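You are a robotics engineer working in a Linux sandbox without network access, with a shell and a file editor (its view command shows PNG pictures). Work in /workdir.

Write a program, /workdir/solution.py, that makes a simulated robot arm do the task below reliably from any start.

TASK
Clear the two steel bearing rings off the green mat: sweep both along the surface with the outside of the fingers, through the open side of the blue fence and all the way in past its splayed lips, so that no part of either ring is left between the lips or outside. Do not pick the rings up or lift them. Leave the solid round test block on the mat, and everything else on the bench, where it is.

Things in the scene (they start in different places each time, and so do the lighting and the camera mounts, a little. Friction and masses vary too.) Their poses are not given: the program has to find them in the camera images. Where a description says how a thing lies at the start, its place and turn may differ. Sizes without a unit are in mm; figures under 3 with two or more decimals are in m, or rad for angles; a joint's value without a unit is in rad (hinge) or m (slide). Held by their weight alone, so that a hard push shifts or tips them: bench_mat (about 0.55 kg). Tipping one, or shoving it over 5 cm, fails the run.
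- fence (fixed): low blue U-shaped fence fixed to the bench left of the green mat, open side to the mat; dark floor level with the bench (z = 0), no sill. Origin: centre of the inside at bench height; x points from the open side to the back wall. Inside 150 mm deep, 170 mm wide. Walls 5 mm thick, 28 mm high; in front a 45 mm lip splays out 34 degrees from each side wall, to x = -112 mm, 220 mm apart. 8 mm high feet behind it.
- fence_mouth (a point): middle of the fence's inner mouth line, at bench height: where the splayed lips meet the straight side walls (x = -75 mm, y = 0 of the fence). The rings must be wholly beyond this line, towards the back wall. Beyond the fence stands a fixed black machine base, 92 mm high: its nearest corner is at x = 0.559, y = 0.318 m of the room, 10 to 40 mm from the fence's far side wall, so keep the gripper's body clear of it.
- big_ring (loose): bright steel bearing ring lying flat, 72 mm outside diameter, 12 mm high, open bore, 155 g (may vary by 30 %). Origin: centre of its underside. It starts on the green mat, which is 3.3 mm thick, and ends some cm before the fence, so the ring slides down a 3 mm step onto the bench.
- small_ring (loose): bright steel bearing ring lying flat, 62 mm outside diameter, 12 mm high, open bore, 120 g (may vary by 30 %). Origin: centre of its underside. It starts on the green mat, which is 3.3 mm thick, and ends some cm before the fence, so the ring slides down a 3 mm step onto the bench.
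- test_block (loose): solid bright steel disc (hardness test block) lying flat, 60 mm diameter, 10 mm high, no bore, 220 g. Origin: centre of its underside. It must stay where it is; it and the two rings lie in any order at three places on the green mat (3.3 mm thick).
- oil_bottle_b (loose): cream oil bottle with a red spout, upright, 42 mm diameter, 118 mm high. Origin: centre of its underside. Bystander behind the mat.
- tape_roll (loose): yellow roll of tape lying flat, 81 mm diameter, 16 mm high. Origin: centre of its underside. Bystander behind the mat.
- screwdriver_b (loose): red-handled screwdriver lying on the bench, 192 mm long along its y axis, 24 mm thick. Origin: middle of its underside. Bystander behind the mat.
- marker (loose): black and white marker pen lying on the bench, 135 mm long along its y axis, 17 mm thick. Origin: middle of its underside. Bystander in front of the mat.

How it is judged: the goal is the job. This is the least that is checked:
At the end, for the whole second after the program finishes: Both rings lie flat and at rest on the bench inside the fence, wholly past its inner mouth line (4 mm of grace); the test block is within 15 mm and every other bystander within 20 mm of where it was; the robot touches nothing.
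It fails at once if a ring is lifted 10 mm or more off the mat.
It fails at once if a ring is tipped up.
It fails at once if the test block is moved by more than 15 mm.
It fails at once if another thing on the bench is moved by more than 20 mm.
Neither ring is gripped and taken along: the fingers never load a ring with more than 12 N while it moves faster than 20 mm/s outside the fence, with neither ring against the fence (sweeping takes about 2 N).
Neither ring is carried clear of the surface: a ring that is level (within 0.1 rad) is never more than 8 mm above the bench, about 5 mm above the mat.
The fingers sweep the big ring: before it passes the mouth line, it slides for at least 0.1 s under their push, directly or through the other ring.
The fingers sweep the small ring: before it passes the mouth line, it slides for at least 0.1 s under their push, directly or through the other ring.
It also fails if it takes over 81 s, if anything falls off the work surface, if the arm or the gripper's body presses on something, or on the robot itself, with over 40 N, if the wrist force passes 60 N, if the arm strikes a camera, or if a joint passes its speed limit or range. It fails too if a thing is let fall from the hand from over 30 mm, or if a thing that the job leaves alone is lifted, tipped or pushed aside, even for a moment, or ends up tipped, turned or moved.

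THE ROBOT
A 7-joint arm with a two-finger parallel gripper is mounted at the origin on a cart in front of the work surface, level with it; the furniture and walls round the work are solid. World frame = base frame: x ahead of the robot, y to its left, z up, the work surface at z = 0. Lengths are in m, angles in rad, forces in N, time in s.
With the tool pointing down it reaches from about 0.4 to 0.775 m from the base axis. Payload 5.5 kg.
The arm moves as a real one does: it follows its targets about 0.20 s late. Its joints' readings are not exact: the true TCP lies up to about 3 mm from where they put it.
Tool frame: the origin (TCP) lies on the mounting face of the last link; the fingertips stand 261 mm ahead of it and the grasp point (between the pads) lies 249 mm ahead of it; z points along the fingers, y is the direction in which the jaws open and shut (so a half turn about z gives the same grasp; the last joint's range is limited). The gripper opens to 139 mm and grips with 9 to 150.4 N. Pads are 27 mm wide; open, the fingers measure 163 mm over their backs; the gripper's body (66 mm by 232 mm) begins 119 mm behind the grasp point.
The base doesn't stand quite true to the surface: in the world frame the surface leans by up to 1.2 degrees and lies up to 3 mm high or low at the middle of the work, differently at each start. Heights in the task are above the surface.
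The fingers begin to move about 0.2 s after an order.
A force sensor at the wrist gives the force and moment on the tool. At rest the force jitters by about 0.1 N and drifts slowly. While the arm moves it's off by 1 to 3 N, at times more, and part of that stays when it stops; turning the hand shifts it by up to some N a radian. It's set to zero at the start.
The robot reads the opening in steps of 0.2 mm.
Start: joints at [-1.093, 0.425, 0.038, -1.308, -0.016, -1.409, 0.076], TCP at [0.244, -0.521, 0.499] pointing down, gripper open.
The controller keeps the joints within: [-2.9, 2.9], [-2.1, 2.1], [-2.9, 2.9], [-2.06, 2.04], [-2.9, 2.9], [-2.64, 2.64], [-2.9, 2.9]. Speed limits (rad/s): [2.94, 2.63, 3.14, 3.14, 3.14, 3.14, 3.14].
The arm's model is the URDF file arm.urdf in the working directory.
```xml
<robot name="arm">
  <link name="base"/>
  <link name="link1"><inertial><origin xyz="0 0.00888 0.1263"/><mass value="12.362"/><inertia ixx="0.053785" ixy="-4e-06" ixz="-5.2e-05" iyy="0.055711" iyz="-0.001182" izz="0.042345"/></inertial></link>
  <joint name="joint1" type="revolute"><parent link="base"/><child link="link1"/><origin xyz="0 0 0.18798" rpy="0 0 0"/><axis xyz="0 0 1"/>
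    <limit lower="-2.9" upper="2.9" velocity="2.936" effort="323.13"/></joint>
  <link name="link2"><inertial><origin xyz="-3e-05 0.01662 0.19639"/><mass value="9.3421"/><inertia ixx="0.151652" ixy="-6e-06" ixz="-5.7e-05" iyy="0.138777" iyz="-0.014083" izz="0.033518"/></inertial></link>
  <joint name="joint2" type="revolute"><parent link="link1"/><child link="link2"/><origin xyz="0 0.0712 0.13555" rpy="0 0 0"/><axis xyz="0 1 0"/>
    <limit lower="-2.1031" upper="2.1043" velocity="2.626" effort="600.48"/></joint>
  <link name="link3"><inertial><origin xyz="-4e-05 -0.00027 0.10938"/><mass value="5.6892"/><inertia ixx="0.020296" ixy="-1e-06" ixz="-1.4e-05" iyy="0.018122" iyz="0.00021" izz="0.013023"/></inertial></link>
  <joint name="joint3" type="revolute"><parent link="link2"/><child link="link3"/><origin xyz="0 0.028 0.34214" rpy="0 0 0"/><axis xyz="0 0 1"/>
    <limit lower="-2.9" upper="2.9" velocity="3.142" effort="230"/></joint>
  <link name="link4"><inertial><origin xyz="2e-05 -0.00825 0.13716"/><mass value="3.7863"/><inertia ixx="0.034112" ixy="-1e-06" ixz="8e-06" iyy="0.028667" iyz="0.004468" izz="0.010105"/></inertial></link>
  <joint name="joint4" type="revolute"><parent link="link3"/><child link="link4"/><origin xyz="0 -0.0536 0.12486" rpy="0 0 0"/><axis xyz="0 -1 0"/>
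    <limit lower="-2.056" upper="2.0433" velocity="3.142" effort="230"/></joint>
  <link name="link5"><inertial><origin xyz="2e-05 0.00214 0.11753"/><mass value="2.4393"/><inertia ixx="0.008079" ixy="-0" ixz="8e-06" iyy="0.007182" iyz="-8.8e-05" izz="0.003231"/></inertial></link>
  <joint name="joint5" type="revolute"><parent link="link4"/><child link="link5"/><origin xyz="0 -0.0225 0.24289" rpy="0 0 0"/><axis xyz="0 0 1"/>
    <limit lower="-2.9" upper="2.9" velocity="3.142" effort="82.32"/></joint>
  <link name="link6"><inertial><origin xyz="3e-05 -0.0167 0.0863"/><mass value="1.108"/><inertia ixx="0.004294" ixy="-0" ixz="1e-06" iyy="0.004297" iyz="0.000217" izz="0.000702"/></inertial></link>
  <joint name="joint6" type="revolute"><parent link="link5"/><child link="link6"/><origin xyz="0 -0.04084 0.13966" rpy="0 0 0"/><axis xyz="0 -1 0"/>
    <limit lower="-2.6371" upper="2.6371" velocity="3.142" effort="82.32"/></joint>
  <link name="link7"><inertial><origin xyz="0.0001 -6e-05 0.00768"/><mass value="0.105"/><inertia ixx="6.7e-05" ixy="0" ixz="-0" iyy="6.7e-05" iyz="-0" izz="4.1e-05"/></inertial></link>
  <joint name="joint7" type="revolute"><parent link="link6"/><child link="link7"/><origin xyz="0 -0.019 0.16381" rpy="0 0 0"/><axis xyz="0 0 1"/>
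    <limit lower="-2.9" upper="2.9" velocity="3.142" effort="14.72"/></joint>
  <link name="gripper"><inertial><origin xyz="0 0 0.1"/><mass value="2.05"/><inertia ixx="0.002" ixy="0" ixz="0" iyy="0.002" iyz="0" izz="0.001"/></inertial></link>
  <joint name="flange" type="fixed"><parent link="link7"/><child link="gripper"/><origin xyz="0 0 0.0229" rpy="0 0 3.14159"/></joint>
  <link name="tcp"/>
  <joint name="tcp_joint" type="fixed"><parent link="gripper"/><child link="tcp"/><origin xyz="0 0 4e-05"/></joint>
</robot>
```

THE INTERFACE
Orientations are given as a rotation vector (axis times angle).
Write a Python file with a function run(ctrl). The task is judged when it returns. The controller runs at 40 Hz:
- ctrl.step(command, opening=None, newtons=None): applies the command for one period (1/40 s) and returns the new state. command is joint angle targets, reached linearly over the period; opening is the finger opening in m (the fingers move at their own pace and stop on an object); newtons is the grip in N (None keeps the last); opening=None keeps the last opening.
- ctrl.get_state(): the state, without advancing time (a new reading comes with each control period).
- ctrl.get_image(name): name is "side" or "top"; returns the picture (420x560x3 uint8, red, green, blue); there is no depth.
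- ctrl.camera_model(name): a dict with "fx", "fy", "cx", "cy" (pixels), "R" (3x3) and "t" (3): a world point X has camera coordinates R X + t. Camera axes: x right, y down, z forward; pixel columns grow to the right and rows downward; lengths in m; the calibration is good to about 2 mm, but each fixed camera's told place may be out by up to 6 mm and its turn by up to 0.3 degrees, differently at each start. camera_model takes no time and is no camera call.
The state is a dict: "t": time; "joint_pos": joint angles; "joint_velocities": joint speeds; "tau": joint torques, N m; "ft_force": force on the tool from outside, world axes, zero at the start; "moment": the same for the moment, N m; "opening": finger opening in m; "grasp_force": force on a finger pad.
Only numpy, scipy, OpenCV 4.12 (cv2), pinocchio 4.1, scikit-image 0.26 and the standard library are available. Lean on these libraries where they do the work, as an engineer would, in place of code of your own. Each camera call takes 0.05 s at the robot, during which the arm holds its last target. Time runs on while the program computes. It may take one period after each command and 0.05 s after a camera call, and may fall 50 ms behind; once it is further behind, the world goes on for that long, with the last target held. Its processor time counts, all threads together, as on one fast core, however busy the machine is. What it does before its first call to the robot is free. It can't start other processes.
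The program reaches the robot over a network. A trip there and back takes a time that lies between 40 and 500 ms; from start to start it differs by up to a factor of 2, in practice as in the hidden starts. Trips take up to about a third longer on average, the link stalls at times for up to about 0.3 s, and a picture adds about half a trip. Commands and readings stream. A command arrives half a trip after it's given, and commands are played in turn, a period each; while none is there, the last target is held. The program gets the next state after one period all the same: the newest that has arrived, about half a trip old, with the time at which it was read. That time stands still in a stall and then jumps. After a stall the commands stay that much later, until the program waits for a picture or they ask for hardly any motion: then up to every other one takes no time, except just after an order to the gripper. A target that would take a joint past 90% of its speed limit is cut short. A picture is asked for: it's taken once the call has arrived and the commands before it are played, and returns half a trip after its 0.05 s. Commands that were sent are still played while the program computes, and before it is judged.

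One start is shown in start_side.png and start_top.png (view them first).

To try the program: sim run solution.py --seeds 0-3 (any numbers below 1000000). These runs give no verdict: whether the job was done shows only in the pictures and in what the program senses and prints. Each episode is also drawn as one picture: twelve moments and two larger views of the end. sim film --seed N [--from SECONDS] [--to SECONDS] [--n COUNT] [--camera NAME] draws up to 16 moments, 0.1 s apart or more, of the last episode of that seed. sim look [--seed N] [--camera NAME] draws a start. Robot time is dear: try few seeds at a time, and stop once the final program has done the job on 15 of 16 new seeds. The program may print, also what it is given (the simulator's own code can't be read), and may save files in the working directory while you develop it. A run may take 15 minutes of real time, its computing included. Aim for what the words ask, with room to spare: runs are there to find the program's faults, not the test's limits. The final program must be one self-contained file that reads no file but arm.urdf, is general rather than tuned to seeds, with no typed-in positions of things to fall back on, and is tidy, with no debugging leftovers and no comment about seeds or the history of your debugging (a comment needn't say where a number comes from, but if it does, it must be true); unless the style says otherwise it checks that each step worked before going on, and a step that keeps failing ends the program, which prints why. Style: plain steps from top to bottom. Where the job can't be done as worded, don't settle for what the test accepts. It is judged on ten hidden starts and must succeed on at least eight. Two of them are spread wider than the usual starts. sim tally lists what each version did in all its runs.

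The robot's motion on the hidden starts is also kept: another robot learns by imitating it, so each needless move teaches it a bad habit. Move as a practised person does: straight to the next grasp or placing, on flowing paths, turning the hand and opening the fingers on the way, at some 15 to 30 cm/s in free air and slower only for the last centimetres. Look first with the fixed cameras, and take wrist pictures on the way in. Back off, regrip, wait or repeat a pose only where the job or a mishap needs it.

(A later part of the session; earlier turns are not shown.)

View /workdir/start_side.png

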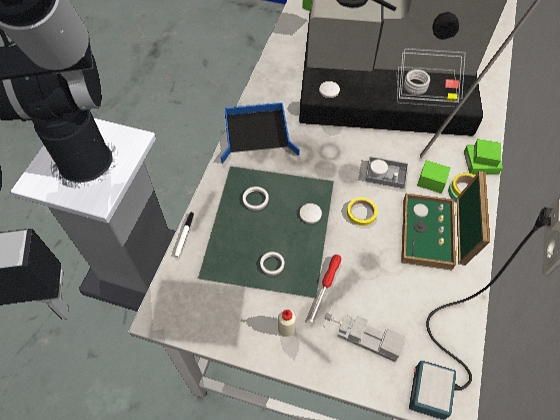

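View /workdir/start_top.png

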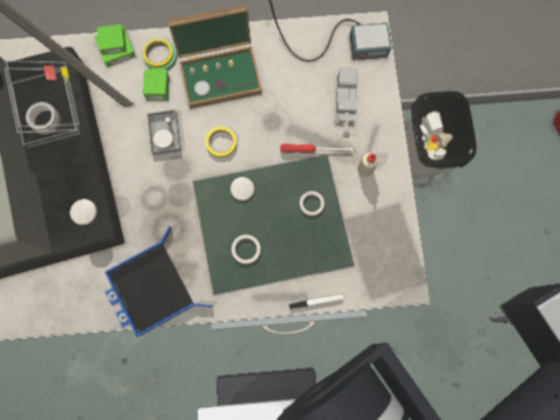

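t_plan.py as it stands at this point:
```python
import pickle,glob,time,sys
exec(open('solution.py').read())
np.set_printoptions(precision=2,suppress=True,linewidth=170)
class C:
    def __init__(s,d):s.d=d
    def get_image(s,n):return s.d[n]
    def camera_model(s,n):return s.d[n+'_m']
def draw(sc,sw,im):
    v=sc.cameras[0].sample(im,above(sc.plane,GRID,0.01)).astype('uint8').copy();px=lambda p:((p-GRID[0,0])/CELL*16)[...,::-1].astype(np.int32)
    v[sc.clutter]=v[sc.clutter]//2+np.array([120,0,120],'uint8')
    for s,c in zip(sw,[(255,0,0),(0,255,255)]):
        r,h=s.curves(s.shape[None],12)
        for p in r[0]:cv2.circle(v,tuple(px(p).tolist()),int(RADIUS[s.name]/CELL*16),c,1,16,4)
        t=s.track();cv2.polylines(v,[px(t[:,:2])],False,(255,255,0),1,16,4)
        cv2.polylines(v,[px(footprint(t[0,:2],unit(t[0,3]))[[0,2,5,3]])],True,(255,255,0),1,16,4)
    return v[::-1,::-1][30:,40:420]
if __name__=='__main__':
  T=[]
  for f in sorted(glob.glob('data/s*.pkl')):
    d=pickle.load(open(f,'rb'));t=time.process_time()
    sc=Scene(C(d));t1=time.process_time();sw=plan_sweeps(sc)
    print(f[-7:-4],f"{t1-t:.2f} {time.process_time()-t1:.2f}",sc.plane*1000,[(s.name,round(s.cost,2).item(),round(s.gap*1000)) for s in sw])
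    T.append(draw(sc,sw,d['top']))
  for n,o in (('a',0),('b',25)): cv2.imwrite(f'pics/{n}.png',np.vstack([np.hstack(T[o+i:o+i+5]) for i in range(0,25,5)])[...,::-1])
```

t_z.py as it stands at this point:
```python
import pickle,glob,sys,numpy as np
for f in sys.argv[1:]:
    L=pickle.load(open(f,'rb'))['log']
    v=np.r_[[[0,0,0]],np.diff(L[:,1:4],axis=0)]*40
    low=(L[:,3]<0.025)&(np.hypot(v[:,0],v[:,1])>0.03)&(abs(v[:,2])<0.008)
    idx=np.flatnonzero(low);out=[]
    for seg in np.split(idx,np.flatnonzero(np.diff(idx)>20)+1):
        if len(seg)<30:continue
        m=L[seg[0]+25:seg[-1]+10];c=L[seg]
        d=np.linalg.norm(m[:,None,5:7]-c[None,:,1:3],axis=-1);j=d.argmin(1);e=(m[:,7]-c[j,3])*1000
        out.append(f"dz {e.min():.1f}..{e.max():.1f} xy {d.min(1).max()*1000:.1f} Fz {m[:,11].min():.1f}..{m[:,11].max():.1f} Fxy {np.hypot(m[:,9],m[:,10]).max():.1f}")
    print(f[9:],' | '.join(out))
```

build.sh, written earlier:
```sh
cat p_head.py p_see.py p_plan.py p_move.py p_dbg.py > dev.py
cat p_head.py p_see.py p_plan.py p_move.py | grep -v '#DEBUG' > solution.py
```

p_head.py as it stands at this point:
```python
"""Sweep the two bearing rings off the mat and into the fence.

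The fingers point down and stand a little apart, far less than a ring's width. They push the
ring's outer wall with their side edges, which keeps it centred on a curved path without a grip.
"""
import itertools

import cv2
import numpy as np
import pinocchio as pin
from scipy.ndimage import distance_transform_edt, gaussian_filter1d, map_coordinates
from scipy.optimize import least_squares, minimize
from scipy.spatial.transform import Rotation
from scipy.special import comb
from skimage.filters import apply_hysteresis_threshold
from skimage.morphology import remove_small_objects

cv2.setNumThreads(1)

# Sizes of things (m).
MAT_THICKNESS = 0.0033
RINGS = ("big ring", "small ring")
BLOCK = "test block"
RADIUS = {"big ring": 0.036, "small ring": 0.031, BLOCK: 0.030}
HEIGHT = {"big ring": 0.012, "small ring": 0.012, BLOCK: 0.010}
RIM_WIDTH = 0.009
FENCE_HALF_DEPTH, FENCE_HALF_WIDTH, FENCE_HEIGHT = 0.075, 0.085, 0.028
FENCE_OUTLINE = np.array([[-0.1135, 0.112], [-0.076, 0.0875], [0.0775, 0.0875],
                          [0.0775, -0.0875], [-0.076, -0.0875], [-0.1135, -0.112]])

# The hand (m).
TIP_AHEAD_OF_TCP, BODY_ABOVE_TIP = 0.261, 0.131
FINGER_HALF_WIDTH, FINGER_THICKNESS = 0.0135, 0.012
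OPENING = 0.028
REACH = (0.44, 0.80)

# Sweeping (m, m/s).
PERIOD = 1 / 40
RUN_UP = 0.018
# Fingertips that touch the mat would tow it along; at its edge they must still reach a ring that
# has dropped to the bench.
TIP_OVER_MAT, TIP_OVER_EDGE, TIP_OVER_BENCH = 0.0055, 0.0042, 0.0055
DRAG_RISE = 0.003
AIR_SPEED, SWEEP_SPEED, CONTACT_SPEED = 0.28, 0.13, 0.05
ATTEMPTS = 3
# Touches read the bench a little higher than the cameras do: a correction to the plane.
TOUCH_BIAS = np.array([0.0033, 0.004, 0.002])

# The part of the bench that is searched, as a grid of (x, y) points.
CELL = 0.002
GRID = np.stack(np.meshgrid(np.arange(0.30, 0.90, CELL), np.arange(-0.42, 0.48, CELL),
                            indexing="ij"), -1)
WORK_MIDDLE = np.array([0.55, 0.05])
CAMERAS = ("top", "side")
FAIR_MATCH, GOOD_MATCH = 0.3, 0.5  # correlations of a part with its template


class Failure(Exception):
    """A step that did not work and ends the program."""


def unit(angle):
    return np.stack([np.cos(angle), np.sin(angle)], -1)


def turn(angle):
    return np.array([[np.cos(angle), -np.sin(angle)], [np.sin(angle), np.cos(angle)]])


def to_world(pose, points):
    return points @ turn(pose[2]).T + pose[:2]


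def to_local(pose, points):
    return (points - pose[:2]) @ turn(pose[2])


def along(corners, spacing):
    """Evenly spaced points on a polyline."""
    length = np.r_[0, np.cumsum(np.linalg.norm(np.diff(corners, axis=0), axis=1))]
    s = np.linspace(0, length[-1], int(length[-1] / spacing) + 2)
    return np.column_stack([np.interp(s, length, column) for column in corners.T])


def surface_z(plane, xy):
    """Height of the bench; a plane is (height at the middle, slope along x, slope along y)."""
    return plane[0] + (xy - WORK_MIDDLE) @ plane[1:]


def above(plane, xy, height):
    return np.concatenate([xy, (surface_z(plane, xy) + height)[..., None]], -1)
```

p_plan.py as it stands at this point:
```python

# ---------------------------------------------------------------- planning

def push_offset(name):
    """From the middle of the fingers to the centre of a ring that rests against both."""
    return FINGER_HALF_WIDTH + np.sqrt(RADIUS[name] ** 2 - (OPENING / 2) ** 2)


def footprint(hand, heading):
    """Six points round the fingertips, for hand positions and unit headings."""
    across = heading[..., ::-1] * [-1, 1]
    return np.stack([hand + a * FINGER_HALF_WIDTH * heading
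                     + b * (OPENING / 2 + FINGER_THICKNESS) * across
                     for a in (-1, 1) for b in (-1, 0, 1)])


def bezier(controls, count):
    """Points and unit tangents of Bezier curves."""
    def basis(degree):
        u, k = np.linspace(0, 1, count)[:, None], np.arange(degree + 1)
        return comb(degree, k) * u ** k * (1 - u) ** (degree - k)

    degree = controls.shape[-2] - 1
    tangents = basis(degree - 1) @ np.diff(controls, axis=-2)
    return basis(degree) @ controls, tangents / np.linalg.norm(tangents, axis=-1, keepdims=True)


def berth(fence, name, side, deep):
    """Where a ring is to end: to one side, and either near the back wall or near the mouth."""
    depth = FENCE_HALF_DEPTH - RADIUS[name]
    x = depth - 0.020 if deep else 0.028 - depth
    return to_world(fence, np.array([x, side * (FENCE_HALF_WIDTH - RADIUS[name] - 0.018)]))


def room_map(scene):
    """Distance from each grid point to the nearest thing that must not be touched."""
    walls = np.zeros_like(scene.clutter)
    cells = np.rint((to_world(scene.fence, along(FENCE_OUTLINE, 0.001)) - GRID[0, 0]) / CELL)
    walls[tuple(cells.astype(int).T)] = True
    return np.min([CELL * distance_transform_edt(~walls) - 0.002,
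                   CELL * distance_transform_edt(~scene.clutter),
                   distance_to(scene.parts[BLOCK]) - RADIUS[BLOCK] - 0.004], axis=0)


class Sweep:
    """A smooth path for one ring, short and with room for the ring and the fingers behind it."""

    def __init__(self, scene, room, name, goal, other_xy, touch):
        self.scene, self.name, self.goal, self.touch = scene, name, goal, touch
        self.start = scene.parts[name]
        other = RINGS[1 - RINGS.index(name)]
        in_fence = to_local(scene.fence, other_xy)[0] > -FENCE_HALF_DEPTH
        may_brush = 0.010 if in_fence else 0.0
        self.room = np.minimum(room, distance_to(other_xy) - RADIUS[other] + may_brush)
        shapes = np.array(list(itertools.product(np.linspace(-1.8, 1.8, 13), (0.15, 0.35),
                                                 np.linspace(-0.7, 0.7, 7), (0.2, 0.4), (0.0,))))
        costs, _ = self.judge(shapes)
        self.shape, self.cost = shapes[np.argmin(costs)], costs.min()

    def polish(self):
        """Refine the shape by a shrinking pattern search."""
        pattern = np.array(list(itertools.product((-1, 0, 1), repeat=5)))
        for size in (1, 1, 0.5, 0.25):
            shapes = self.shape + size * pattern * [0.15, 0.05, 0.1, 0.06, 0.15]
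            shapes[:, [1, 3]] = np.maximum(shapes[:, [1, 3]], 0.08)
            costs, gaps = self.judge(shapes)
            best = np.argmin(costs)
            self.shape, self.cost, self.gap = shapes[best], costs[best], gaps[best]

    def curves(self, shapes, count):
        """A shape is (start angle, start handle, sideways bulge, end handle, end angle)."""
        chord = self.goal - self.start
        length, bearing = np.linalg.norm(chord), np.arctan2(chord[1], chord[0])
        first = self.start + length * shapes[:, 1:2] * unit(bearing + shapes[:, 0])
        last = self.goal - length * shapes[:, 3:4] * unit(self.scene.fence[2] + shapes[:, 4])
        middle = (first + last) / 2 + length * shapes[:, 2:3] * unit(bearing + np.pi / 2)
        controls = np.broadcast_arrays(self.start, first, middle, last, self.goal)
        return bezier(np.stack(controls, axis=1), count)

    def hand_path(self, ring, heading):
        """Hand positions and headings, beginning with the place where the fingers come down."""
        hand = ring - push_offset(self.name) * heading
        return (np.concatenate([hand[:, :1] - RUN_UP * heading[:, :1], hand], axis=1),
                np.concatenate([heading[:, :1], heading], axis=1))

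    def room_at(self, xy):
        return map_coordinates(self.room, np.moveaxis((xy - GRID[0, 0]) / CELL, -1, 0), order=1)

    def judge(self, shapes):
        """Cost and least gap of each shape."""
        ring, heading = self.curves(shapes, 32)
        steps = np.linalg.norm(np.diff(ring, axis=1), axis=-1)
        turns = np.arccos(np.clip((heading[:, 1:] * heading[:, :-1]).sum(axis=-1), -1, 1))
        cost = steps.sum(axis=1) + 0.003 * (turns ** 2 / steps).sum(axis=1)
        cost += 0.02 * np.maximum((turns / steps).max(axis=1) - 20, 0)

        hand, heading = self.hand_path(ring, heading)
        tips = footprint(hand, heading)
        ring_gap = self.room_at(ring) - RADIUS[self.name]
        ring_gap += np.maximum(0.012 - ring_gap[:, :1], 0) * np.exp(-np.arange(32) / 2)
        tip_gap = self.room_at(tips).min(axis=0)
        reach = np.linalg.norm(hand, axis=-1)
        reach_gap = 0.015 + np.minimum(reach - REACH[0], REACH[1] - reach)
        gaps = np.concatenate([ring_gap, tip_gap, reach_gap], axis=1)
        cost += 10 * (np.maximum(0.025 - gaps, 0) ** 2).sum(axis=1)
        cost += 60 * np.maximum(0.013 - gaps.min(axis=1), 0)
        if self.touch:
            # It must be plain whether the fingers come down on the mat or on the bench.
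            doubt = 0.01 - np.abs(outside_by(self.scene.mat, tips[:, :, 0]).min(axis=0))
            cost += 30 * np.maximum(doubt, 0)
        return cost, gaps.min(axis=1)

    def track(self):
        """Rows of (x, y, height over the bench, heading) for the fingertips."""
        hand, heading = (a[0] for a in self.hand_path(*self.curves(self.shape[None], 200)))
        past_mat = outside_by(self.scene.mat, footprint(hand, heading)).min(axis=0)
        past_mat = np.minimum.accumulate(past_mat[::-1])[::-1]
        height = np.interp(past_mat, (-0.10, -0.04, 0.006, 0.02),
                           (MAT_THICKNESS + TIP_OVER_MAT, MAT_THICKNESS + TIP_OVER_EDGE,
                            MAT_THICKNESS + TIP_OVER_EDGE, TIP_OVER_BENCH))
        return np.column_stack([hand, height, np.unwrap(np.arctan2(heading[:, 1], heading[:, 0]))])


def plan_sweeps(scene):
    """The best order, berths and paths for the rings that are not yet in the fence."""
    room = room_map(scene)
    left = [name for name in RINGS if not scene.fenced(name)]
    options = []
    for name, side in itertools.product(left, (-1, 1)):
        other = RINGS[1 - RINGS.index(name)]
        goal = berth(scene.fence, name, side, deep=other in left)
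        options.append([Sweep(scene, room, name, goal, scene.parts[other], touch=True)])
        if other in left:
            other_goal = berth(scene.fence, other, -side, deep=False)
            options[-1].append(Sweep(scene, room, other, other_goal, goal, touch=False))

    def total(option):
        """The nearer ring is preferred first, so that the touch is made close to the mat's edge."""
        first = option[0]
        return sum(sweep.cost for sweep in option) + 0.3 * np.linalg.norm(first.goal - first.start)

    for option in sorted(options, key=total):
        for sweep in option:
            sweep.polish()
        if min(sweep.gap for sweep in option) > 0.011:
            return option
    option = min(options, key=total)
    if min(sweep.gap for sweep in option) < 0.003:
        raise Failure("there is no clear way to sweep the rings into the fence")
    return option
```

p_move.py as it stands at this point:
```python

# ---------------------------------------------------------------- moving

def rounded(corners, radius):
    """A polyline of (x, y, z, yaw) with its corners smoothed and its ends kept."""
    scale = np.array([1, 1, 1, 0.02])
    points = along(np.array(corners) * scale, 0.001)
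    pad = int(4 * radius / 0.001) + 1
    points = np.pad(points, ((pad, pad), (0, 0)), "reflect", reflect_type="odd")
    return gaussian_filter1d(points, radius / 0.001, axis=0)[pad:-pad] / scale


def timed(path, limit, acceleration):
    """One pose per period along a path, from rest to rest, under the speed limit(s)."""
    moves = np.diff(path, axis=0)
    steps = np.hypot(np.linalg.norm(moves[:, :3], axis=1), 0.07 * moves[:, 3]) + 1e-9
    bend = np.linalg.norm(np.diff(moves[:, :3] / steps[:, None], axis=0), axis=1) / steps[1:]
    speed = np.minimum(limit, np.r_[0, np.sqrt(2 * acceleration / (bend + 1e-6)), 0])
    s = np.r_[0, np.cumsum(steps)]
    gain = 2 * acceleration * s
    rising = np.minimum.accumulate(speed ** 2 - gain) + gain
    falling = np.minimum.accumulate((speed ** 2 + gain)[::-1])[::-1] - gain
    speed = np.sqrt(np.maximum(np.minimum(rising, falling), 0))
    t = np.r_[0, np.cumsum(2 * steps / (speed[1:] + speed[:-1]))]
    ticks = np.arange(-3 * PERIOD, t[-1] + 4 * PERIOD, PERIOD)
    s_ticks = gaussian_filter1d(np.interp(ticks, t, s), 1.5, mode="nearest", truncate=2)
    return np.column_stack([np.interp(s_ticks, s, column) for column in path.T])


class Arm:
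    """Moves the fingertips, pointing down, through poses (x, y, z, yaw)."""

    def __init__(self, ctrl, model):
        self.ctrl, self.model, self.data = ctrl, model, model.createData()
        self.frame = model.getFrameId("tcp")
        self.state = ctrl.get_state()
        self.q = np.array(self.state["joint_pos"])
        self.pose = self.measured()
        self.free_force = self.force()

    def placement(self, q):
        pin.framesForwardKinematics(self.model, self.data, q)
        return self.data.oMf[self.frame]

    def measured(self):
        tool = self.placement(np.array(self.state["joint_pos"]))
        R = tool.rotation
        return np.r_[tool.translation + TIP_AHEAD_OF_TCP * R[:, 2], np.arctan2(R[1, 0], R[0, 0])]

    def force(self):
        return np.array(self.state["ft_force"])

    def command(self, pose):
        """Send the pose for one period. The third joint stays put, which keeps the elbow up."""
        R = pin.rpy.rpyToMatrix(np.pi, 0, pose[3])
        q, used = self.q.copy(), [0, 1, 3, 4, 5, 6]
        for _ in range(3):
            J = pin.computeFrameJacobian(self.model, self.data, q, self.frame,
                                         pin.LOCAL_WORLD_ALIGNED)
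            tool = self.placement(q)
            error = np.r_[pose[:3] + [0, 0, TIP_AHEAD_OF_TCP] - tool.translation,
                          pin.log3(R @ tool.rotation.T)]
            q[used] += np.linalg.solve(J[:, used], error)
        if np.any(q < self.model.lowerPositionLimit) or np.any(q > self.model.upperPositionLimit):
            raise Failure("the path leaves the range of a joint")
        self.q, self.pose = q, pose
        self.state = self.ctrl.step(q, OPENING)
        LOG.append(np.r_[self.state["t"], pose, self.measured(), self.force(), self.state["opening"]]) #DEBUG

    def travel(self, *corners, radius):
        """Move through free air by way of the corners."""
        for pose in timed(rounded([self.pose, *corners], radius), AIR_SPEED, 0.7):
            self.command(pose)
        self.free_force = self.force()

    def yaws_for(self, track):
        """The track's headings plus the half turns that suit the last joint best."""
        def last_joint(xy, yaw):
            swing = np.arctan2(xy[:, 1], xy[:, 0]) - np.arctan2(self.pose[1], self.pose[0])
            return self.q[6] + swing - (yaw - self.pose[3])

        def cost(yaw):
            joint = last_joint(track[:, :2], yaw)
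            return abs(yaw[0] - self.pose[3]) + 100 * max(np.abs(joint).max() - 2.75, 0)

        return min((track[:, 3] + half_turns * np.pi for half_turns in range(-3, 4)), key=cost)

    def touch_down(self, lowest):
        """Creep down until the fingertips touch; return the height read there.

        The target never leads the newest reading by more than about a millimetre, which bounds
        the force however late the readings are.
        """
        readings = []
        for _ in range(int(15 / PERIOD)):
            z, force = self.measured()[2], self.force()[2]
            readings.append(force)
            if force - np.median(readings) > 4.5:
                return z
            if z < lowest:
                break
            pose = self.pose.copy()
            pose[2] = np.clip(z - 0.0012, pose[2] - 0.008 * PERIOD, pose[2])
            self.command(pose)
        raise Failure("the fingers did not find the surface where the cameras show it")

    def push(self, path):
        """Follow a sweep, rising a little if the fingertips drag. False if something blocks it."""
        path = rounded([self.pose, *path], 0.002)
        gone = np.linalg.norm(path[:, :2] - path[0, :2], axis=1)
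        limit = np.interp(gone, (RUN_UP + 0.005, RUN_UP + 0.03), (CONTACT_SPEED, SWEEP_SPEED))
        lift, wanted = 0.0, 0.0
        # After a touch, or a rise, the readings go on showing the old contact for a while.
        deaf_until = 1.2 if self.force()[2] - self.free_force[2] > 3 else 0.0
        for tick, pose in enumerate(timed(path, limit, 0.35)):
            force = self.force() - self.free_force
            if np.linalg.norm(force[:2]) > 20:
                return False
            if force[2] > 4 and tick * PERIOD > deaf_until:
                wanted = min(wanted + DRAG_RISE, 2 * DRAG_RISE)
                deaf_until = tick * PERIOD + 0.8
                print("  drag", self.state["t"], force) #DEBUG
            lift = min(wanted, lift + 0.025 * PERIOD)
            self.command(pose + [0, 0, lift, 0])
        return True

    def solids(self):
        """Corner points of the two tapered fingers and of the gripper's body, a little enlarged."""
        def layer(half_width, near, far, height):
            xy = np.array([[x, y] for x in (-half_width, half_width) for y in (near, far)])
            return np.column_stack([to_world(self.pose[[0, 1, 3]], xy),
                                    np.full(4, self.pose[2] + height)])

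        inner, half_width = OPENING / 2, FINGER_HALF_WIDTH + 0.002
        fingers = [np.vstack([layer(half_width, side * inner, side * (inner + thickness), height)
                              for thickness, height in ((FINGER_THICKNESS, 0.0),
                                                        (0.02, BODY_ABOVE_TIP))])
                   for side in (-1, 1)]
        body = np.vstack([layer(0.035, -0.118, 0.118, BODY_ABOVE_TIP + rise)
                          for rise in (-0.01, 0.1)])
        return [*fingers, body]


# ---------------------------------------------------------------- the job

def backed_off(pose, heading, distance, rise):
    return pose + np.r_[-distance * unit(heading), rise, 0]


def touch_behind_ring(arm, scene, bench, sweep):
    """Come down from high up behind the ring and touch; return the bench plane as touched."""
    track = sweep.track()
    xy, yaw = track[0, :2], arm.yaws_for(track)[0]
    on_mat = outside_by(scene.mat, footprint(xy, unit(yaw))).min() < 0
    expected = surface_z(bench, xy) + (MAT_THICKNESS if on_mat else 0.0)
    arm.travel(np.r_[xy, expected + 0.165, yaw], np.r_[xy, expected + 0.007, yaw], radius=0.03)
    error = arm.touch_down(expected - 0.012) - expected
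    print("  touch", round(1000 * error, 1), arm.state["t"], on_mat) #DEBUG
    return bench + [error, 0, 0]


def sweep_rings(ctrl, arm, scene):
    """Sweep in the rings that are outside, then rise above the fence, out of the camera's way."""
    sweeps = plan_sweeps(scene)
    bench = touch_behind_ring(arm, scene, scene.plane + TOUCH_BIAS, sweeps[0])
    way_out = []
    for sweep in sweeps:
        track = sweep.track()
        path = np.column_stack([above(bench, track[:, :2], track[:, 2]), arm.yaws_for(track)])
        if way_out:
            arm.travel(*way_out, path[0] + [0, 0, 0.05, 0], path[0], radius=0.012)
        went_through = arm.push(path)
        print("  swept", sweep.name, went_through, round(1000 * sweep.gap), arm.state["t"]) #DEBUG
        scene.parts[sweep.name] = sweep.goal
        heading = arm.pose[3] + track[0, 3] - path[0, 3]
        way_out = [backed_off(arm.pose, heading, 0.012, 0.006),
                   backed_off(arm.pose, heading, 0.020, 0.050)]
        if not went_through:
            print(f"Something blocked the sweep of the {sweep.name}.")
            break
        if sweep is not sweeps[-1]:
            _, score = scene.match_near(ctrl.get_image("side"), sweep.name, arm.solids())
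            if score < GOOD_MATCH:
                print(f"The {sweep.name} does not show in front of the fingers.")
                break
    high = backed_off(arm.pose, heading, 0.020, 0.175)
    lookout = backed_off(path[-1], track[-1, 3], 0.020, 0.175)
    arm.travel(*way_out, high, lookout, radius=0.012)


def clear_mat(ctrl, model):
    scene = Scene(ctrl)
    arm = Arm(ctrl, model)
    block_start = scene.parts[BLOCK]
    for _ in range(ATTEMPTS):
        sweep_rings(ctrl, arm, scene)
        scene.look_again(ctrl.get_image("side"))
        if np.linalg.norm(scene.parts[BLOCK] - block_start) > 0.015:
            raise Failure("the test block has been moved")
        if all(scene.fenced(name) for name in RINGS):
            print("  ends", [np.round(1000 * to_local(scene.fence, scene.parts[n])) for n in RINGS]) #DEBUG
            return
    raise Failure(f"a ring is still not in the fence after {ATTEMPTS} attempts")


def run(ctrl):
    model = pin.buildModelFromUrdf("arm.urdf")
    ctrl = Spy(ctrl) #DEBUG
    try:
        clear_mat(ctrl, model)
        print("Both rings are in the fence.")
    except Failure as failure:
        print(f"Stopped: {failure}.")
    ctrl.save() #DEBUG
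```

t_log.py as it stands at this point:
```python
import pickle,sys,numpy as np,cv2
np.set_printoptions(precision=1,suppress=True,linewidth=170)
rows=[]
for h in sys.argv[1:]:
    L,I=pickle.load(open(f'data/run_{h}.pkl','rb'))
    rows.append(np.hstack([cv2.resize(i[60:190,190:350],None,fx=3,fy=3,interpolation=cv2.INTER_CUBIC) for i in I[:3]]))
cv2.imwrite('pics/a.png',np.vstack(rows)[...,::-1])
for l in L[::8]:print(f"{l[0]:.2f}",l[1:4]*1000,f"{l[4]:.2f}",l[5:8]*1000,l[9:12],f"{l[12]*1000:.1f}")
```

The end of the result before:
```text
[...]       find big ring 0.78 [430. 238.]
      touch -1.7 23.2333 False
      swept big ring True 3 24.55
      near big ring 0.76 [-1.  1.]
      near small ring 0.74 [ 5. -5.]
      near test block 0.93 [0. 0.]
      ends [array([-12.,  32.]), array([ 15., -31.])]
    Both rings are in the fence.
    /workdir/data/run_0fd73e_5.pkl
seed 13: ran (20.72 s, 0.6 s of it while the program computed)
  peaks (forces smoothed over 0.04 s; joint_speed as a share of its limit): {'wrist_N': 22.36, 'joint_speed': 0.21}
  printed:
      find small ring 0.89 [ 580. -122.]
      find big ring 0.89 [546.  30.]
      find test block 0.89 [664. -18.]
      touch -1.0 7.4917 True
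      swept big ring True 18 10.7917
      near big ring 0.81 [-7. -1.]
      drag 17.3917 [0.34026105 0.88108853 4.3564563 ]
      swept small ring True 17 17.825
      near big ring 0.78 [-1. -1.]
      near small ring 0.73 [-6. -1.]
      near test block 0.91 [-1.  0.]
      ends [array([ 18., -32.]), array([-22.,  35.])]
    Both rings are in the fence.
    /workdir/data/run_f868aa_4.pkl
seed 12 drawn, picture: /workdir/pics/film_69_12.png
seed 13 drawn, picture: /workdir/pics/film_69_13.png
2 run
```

```bash
cd /workdir; cat > t_f.py <<'E'
from t_plan import *
for f in sys.argv[1:]:
    d=pickle.load(open(f,'rb'));sc=Scene(C(d));L=d['log'];print(f)
    z0=None
    for i,l in enumerate(L):
        e=outside_by(sc.mat,l[5:7]);h=l[7]-surface_z(sc.plane+TOUCH_BIAS,l[5:7])
        if z0 is None and l[11]>4.5:z0=h-0.0033
        if z0 is not None and l[0]<18.2 and h<0.018 and e>-0.05 and i%3==0:print(f"{l[0]:.2f} edge {e*1000:.0f} h {1000*(h-z0):.1f}",l[9:12])
E
python t_f.py data/run_0fd73e_5.pkl data/run_f868aa_4.pkl | awk 'NR<140'
```

```text
data/run_0fd73e_5.pkl
9.43 edge -49 h 10.4 [-1.07 -0.46  0.15]
9.50 edge -40 h 10.2 [0.15 0.43 1.2 ]
9.57 edge -31 h 10.0 [ 0.54 -0.39  0.14]
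9.63 edge -24 h 9.8 [ 0.18 -0.29  0.34]
9.72 edge -14 h 9.7 [ 0.24 -0.55 -0.37]
9.79 edge -5 h 9.7 [ 0.51  0.83 -0.19]
9.87 edge 4 h 9.7 [-0.05 -0.45  0.39]
9.94 edge 13 h 9.7 [-0.52 -0.09  0.61]
10.02 edge 22 h 9.4 [-0.8  -0.65  1.66]
10.10 edge 32 h 8.8 [ 0.29 -1.    2.64]
10.14 edge 37 h 8.6 [ 0.41 -1.73  3.21]
10.24 edge 49 h 8.0 [ 0.42 -0.75 -0.16]
10.32 edge 58 h 7.8 [ 1.07 -0.6   0.12]
10.39 edge 68 h 8.1 [-0.7  -0.02  0.06]
10.47 edge 77 h 9.0 [0.14 0.28 0.34]
10.53 edge 86 h 9.6 [-0.45  0.18  0.46]
10.62 edge 97 h 10.2 [-0.58 -0.54 -0.35]
10.69 edge 105 h 11.0 [-0.31 -0.57  0.85]
10.78 edge 116 h 11.7 [ 0.25 -0.51 -0.13]
10.84 edge 125 h 11.8 [ 0.02 -0.56  0.13]
10.92 edge 134 h 11.8 [-0.77  0.04  0.66]
11.00 edge 143 h 11.6 [0.33 0.22 2.22]
11.07 edge 148 h 11.6 [-0.03 -0.2   4.27]
11.37 edge 158 h 11.6 [-0.5  -0.53  2.72]
11.42 edge 158 h 11.7 [-0.13 -0.62  2.28]
11.50 edge 158 h 11.6 [ 0.04 -0.92  3.55]
11.59 edge 158 h 11.6 [ 0.57 -0.48  4.91]
11.67 edge 158 h 11.6 [0.26 1.64 3.06]
11.72 edge 157 h 12.1 [-1.08  1.26 -0.21]
11.80 edge 153 h 14.8 [-0.56  0.77 -1.88]
16.09 edge -46 h 11.4 [0.24 0.04 0.75]
16.15 edge -38 h 11.2 [-0.07 -0.8   0.16]
16.23 edge -27 h 11.1 [-0.28 -0.08 -0.01]
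16.31 edge -18 h 11.0 [-0.76 -0.21  0.43]
16.38 edge -9 h 11.0 [0.23 0.08 0.32]
16.46 edge 1 h 11.0 [-0.03  0.18  0.7 ]
16.52 edge 9 h 11.0 [-0.46 -0.47  0.89]
16.61 edge 21 h 10.9 [-0.19  0.07  3.33]
16.69 edge 31 h 10.9 [ 0.78 -2.17  5.16]
16.76 edge 40 h 10.7 [ 0.36 -3.14 11.97]
16.81 edge 46 h 10.5 [ 0.6  -4.88 19.45]
16.90 edge 57 h 10.4 [ 0.94 -4.99 20.5 ]
16.97 edge 66 h 10.7 [-0.03 -2.63 10.72]
17.05 edge 77 h 11.2 [ 0.29 -1.09  1.28]
17.14 edge 88 h 11.8 [-1.01 -0.06 -0.28]
17.22 edge 96 h 12.0 [-0.66  1.05  0.25]
17.29 edge 102 h 11.9 [-0.25 -0.18  0.84]
17.36 edge 105 h 11.9 [-0.16 -0.02  2.86]
17.43 edge 108 h 11.9 [-0.36 -0.19  2.78]
17.52 edge 109 h 11.9 [-0.13 -0.36  1.86]
17.58 edge 110 h 12.0 [ 0.13 -0.11  0.57]
17.65 edge 110 h 12.0 [-0.64  0.46  0.08]
17.73 edge 108 h 12.9 [-1.    0.45 -1.51]
17.80 edge 105 h 15.8 [-1.09  0.19 -1.44]
data/run_f868aa_4.pkl
9.40 edge -44 h 10.0 [-0.03 -0.08  0.63]
9.47 edge -35 h 9.8 [ 0.92 -0.45 -0.01]
9.55 edge -25 h 9.6 [ 0.7  -0.77 -0.29]
9.64 edge -13 h 9.5 [0.06 0.22 0.13]
9.70 edge -6 h 9.5 [ 0.96 -0.24  0.51]
9.78 edge 3 h 9.4 [0.78 0.33 0.95]
9.86 edge 14 h 9.4 [ 0.02 -0.33  0.71]
9.93 edge 23 h 9.4 [ 0.43 -0.4   1.18]
10.01 edge 33 h 9.1 [0.09 0.21 0.79]
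10.07 edge 42 h 8.5 [ 0.18 -0.03  1.05]
10.17 edge 54 h 7.9 [1.28 0.14 0.2 ]
10.23 edge 62 h 7.6 [0.8  0.36 0.4 ]
10.29 edge 70 h 7.6 [ 0.26 -0.28  1.51]
10.37 edge 80 h 7.5 [ 0.45 -1.13  1.63]
10.47 edge 93 h 7.6 [ 0.34 -0.66  1.34]
10.53 edge 101 h 7.5 [-0.18 -0.39  1.91]
10.62 edge 112 h 7.5 [ 0.49 -0.94  0.58]
10.68 edge 120 h 7.4 [0.35 0.07 1.14]
10.77 edge 129 h 7.3 [ 0.31  0.5  -0.14]
11.06 edge 143 h 7.4 [0.25 0.5  0.22]
11.13 edge 144 h 7.5 [ 0.2   0.01 -0.28]
11.22 edge 144 h 7.6 [ 0.3   0.03 -0.21]
11.28 edge 144 h 7.6 [ 0.24  0.24 -0.25]
11.36 edge 144 h 7.6 [ 0.26  0.06 -0.17]
11.43 edge 144 h 7.6 [0.46 0.41 0.23]
11.51 edge 142 h 8.4 [-0.31  1.27 -1.13]
11.58 edge 139 h 12.0 [ 0.69  1.43 -1.41]
11.62 edge 136 h 15.5 [ 0.18 -0.31 -2.22]
16.77 edge -48 h 11.5 [ 0.22 -0.64  1.02]
16.83 edge -40 h 11.4 [ 0.05  0.12 -0.02]
16.92 edge -29 h 11.2 [ 1.75 -0.6   0.82]
16.98 edge -21 h 11.1 [ 0.84 -0.22 -0.02]
17.06 edge -12 h 11.0 [ 0.25  0.7  -0.24]
17.14 edge -1 h 11.0 [ 0.28 -0.09 -0.22]
17.20 edge 6 h 11.0 [-0.11  0.34  0.5 ]
17.29 edge 18 h 10.9 [ 0.63 -0.05  1.44]
17.37 edge 27 h 10.4 [ 1.22 -0.84  3.12]
17.43 edge 35 h 10.0 [ 1.34 -2.43  9.98]
17.52 edge 46 h 9.8 [ 1.64 -4.43 14.22]
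17.57 edge 53 h 9.8 [ 2.05 -3.53 14.88]
17.65 edge 63 h 9.8 [ 1.57 -3.4  15.32]
17.73 edge 73 h 9.8 [ 2.29 -3.82 14.47]
17.82 edge 83 h 10.1 [ 0.38 -1.5   8.36]
17.88 edge 90 h 10.5 [ 0.09 -0.54  2.6 ]
17.97 edge 97 h 11.0 [-0.4   0.65  0.48]
18.03 edge 101 h 11.3 [0.18 0.29 0.31]
18.06 edge 102 h 11.4 [0.29 0.48 0.8 ]
18.06 edge 102 h 11.4 [0.29 0.48 0.8 ]
```

```bash
cd /workdir; sed -i 's/= 0.0055, 0.0042, 0.0055/= 0.005, 0.0037, 0.005/' p_head.py; sed -i 's/(-0.10, -0.04, 0.006, 0.02)/(-0.08, -0.04, 0.0, 0.012)/' p_plan.py; sed -i 's/force\[2\] > 4 and/force[2] > 6 and/' p_move.py; sh build.sh; sim run dev.py --seeds 100-105 | grep -v -E "find|drawn|printed|test block" | tee o.txt; python t_z.py $(grep -o 'data/run.*' o.txt)
```

```text
seed 100: ran (21.25 s, 0.54 s of it while the program computed)
  peaks (forces smoothed over 0.04 s; joint_speed as a share of its limit): {'wrist_N': 14.8, 'joint_speed': 0.39}
      touch -1.6 7.875 True
      swept small ring True 13 11.85
      near small ring 0.72 [-14.   3.]
      swept big ring True 15 18.4583
      near big ring 0.89 [-8.  4.]
      near small ring 0.87 [-9.  4.]
      ends [array([-19., -27.]), array([15., 40.])]
    Both rings are in the fence.
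    /workdir/data/run_81e14b_4.pkl
seed 101: ran (23.77 s, 0.56 s of it while the program computed)
  peaks (forces smoothed over 0.04 s; joint_speed as a share of its limit): {'wrist_N': 14.41, 'joint_speed': 0.19}
      touch -5.4 8.425 True
      swept big ring True 17 13.0667
      near big ring 0.83 [-13.  -1.]
      swept small ring True 18 20.95
      near big ring 0.8 [-8. -0.]
      near small ring 0.78 [-8.  1.]
      ends [array([11., 31.]), array([-24., -35.])]
    Both rings are in the fence.
    /workdir/data/run_0b710e_4.pkl
seed 102: ran (23.06 s, 0.59 s of it while the program computed)
  peaks (forces smoothed over 0.04 s; joint_speed as a share of its limit): {'wrist_N': 12.95, 'joint_speed': 0.21}
      touch -2.0 8.125 True
      swept small ring True 18 12.2
      near small ring 0.85 [-10.  -1.]
      swept big ring True 15 20.25
      near big ring 0.87 [-6. -3.]
      near small ring 0.86 [-6. -2.]
      ends [array([-17.,  28.]), array([ 18., -38.])]
    Both rings are in the fence.
    /workdir/data/run_8b220e_4.pkl
seed 103: ran (22.02 s, 0.56 s of it while the program computed)
  peaks (forces smoothed over 0.04 s; joint_speed as a share of its limit): {'wrist_N': 22.44, 'joint_speed': 0.38}
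      touch -4.1 8.4667 True
      swept big ring True 18 12.0167
      near big ring 0.83 [-1.  1.]
      swept small ring True 15 19.05
      near big ring 0.88 [ 6. -0.]
      near small ring 0.82 [ 4. -1.]
      ends [array([ 25., -31.]), array([-12.,  35.])]
    Both rings are in the fence.
    /workdir/data/run_66c157_4.pkl
seed 104: ran (22.49 s, 0.55 s of it while the program computed)
  peaks (forces smoothed over 0.04 s; joint_speed as a share of its limit): {'wrist_N': 8.03, 'joint_speed': 0.3}
      touch -0.1 8.1583 True
      swept small ring True 14 11.675
      near small ring 0.77 [-9.  5.]
      swept big ring True 17 19.575
      near big ring 0.77 [-5.  4.]
      near small ring 0.72 [-7.  5.]
      ends [array([-16.,  35.]), array([ 17., -31.])]
    Both rings are in the fence.
    /workdir/data/run_22fbc9_4.pkl
seed 105: ran (20.11 s, 0.51 s of it while the program computed)
  peaks (forces smoothed over 0.04 s; joint_speed as a share of its limit): {'wrist_N': 20.16, 'joint_speed': 0.23}
      touch 1.5 6.725 True
      swept small ring True 18 10.0833
      near small ring 0.72 [-5. -8.]
      swept big ring True 17 17.275
      near big ring 0.87 [-0. -6.]
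      near small ring 0.8 [-0. -7.]
      ends [array([-11., -37.]), array([24., 29.])]
    Both rings are in the fence.
    /workdir/data/run_a0a025_4.pkl
6 run
81e14b_4.pkl dz -0.8..1.0 xy 7.2 Fz -1.7..1.7 Fxy 2.0 | dz -0.8..1.2 xy 9.6 Fz -1.0..2.0 Fxy 1.9
0b710e_4.pkl dz -1.1..0.9 xy 9.2 Fz -0.9..2.3 Fxy 1.6 | dz -1.0..1.0 xy 8.0 Fz -1.1..1.1 Fxy 1.8
8b220e_4.pkl dz -0.6..0.9 xy 7.8 Fz -0.8..1.5 Fxy 1.6 | dz -0.7..0.7 xy 7.2 Fz -1.0..1.8 Fxy 1.7
66c157_4.pkl dz -0.2..1.4 xy 8.0 Fz -1.3..0.7 Fxy 1.6 | dz -1.1..0.8 xy 8.1 Fz -1.4..0.9 Fxy 1.9
22fbc9_4.pkl dz -0.7..1.6 xy 7.7 Fz -0.8..1.4 Fxy 1.6 | dz -0.4..0.8 xy 9.3 Fz -0.8..1.3 Fxy 2.1
a0a025_4.pkl dz -0.9..0.6 xy 6.9 Fz -1.3..1.6 Fxy 1.8 | dz -0.9..0.6 xy 8.0 Fz -1.3..1.4 Fxy 1.8
```

```bash
cd /workdir; grep -n -i -E "debug|seed|LOG|Spy" solution.py; awk 'length>100' solution.py; sim run solution.py --seeds 200-207 | tee o1.txt | grep -v -E "printed|drawn"
```

```text
16:from skimage.morphology import remove_small_objects
143:    colour = np.log(view + 1)
147:    blob = largest_blob(cv2.morphologyEx((green > 0.075).astype(np.uint8), cv2.MORPH_OPEN,
201:    view = np.log(camera.sample(np.minimum(image[..., 0], image[..., 2]), points) + 10)
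314:    top, side = (np.log(20 + cv2.GaussianBlur(camera.sample(image, above(plane, GRID, 0.0)),
328:    solid = cv2.morphologyEx(differs.astype(np.uint8), cv2.MORPH_CLOSE, np.ones((3, 3)))
593:                          pin.log3(R @ tool.rotation.T)]
seed 200: ran (23.32 s, 0.69 s of it while the program computed)
  peaks (forces smoothed over 0.04 s; joint_speed as a share of its limit): {'wrist_N': 15.01, 'joint_speed': 0.33}
    Both rings are in the fence.
seed 201: ran (20.52 s, 0.57 s of it while the program computed)
  peaks (forces smoothed over 0.04 s; joint_speed as a share of its limit): {'wrist_N': 26.0, 'joint_speed': 0.25}
    Both rings are in the fence.
seed 202: ran (21.44 s, 0.55 s of it while the program computed)
  peaks (forces smoothed over 0.04 s; joint_speed as a share of its limit): {'wrist_N': 23.91, 'joint_speed': 0.28}
    Both rings are in the fence.
seed 203: ran (19.71 s, 0.68 s of it while the program computed)
  peaks (forces smoothed over 0.04 s; joint_speed as a share of its limit): {'wrist_N': 17.59, 'joint_speed': 0.25}
    Both rings are in the fence.
seed 204: ran (20.66 s, 0.5 s of it while the program computed)
  peaks (forces smoothed over 0.04 s; joint_speed as a share of its limit): {'wrist_N': 23.66, 'joint_speed': 0.21}
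    Both rings are in the fence.
seed 205: ran (21.03 s, 0.59 s of it while the program computed)
  peaks (forces smoothed over 0.04 s; joint_speed as a share of its limit): {'wrist_N': 19.92, 'joint_speed': 0.21}
    Both rings are in the fence.
seed 206: ran (23.37 s, 0.46 s of it while the program computed)
  peaks (forces smoothed over 0.04 s; joint_speed as a share of its limit): {'wrist_N': 21.11, 'joint_speed': 0.27}
    Both rings are in the fence.
seed 207: ran (19.83 s, 0.36 s of it while the program computed)
  peaks (forces smoothed over 0.04 s; joint_speed as a share of its limit): {'wrist_N': 16.27, 'joint_speed': 0.31}
    Both rings are in the fence.
8 run
```

```bash
cd /workdir; sim run solution.py --seeds 208-215 | tee o2.txt | grep -v -E "printed|drawn"; python - <<'E'
import re,cv2,numpy as np
T=[]
for s,f in re.findall(r'seed (\d+) drawn, picture: (\S+)',open('o1.txt').read()+open('o2.txt').read()):
    i=cv2.imread(f);a=cv2.resize(i[0:225,0:300],(600,450),interpolation=cv2.INTER_CUBIC);b=i[675:,600:]
    t=np.hstack([a[70:380,180:420],b[70:380,180:420]]);t=cv2.convertScaleAbs(t,alpha=1.3);cv2.putText(t,s,(4,16),0,.6,(0,255,255),2);T.append(t)
cv2.imwrite('pics/a.png',np.vstack([np.hstack(T[i:i+4]) for i in range(0,16,4)]))
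E
sim tally solution.py
```

View /workdir/pics/a.png

```text
seed 208: ran (22.66 s, 0.76 s of it while the program computed)
  peaks (forces smoothed over 0.04 s; joint_speed as a share of its limit): {'wrist_N': 13.78, 'joint_speed': 0.21}
    Both rings are in the fence.
seed 209: ran (21.37 s, 1.02 s of it while the program computed)
  peaks (forces smoothed over 0.04 s; joint_speed as a share of its limit): {'wrist_N': 22.53, 'joint_speed': 0.24}
    Both rings are in the fence.
seed 210: ran (23.11 s, 0.68 s of it while the program computed)
  peaks (forces smoothed over 0.04 s; joint_speed as a share of its limit): {'wrist_N': 20.54, 'joint_speed': 0.24}
    Both rings are in the fence.
seed 211: ran (22.16 s, 0.7 s of it while the program computed)
  peaks (forces smoothed over 0.04 s; joint_speed as a share of its limit): {'wrist_N': 27.54, 'joint_speed': 0.24}
    Both rings are in the fence.
seed 212: ran (21.73 s, 0.55 s of it while the program computed)
  peaks (forces smoothed over 0.04 s; joint_speed as a share of its limit): {'wrist_N': 16.23, 'joint_speed': 0.21}
    Both rings are in the fence.
seed 213: ran (18.87 s, 0.42 s of it while the program computed)
  peaks (forces smoothed over 0.04 s; joint_speed as a share of its limit): {'wrist_N': 28.08, 'joint_speed': 0.27}
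    Both rings are in the fence.
seed 214: ran (21.06 s, 0.59 s of it while the program computed)
  peaks (forces smoothed over 0.04 s; joint_speed as a share of its limit): {'wrist_N': 12.93, 'joint_speed': 0.25}
    Both rings are in the fence.
seed 215: ran (20.95 s, 0.54 s of it while the program computed)
  peaks (forces smoothed over 0.04 s; joint_speed as a share of its limit): {'wrist_N': 13.7, 'joint_speed': 0.21}
    Both rings are in the fence.
8 run
version 1, grab.py: 50 runs, on seeds 0-49; peak wrist force 0 N, highest fall 0 mm, largest shift of a thing to be left alone 0 mm
version 2, probe.py: 1 runs, on seeds 0; peak wrist force 26 N, highest fall 0 mm, largest shift of a thing to be left alone 0 mm
version 3, probe2.py: 5 runs, on seeds 1-5; peak wrist force 20 N, highest fall 0 mm, largest shift of a thing to be left alone 0 mm
version 4, dev.py: 3 runs, on seeds 0,3,10; peak wrist force 21 N, highest fall 0 mm, largest shift of a thing to be left alone 2 mm
version 5, dev.py: 4 runs, on seeds 7-8,20,32; peak wrist force 22 N, highest fall 0 mm, largest shift of a thing to be left alone 2 mm
version 6, f1.py: 1 runs, on seeds 4; peak wrist force 23 N, highest fall 0 mm, largest shift of a thing to be left alone 0 mm
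version 7, f2.py: 1 runs, on seeds 5; peak wrist force 26 N, highest fall 0 mm, largest shift of a thing to be left alone 0 mm
version 8, f3.py: 1 runs, on seeds 6; peak wrist force 61 N, highest fall 0 mm, largest shift of a thing to be left alone 60 mm
version 9, f4.py: 1 runs, on seeds 6; peak wrist force 48 N, highest fall 0 mm, largest shift of a thing to be left alone 58 mm
version 10, f5.py: 2 runs, on seeds 12-13; peak wrist force 28 N, highest fall 0 mm, largest shift of a thing to be left alone 0 mm
version 11, dev.py: 6 runs, on seeds 100-105; peak wrist force 22 N, highest fall 0 mm, largest shift of a thing to be left alone 0 mm
version 12, solution.py as it stands: 16 runs, on seeds 200-215; peak wrist force 28 N, highest fall 0 mm, largest shift of a thing to be left alone 0 mm
```

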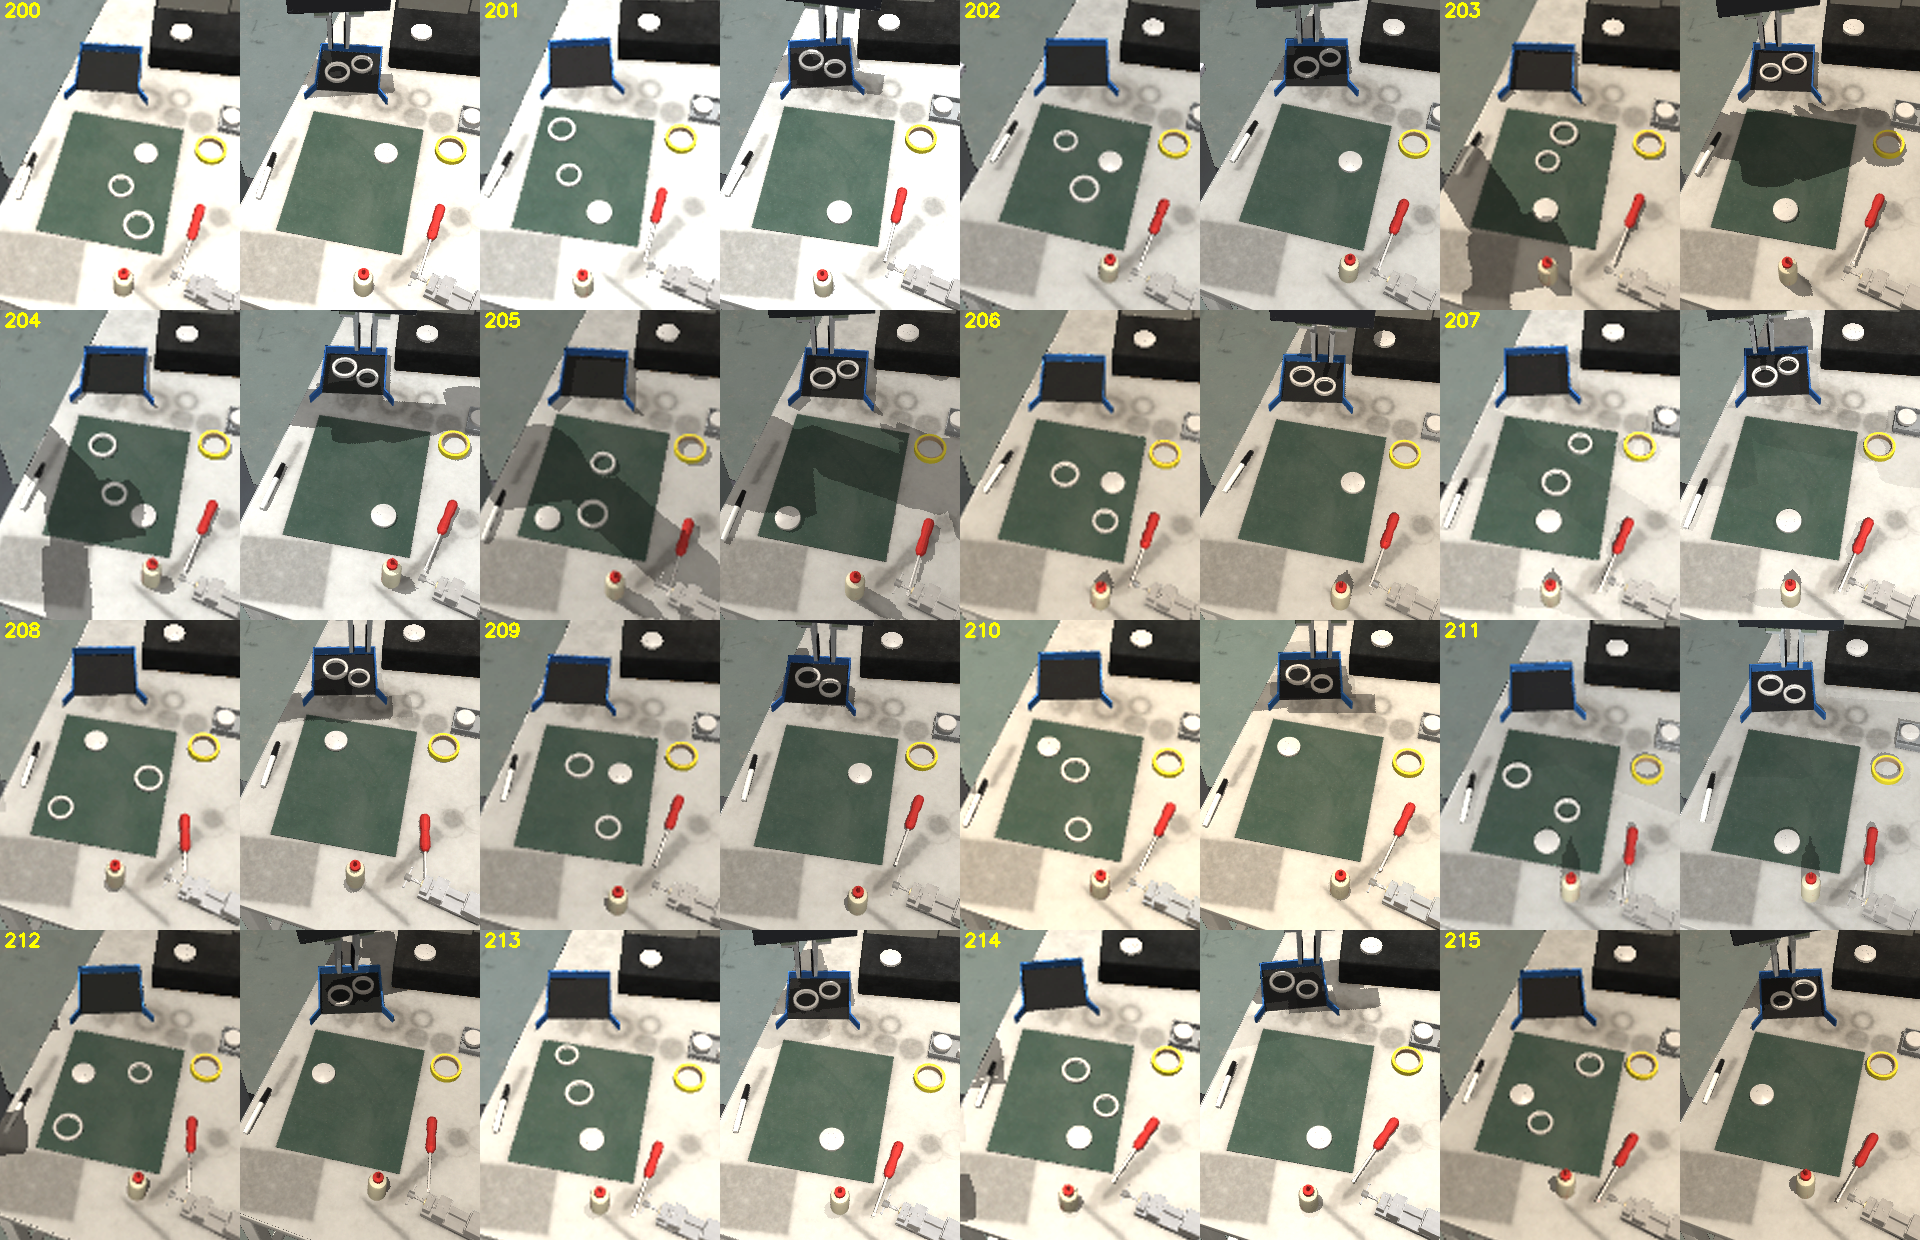

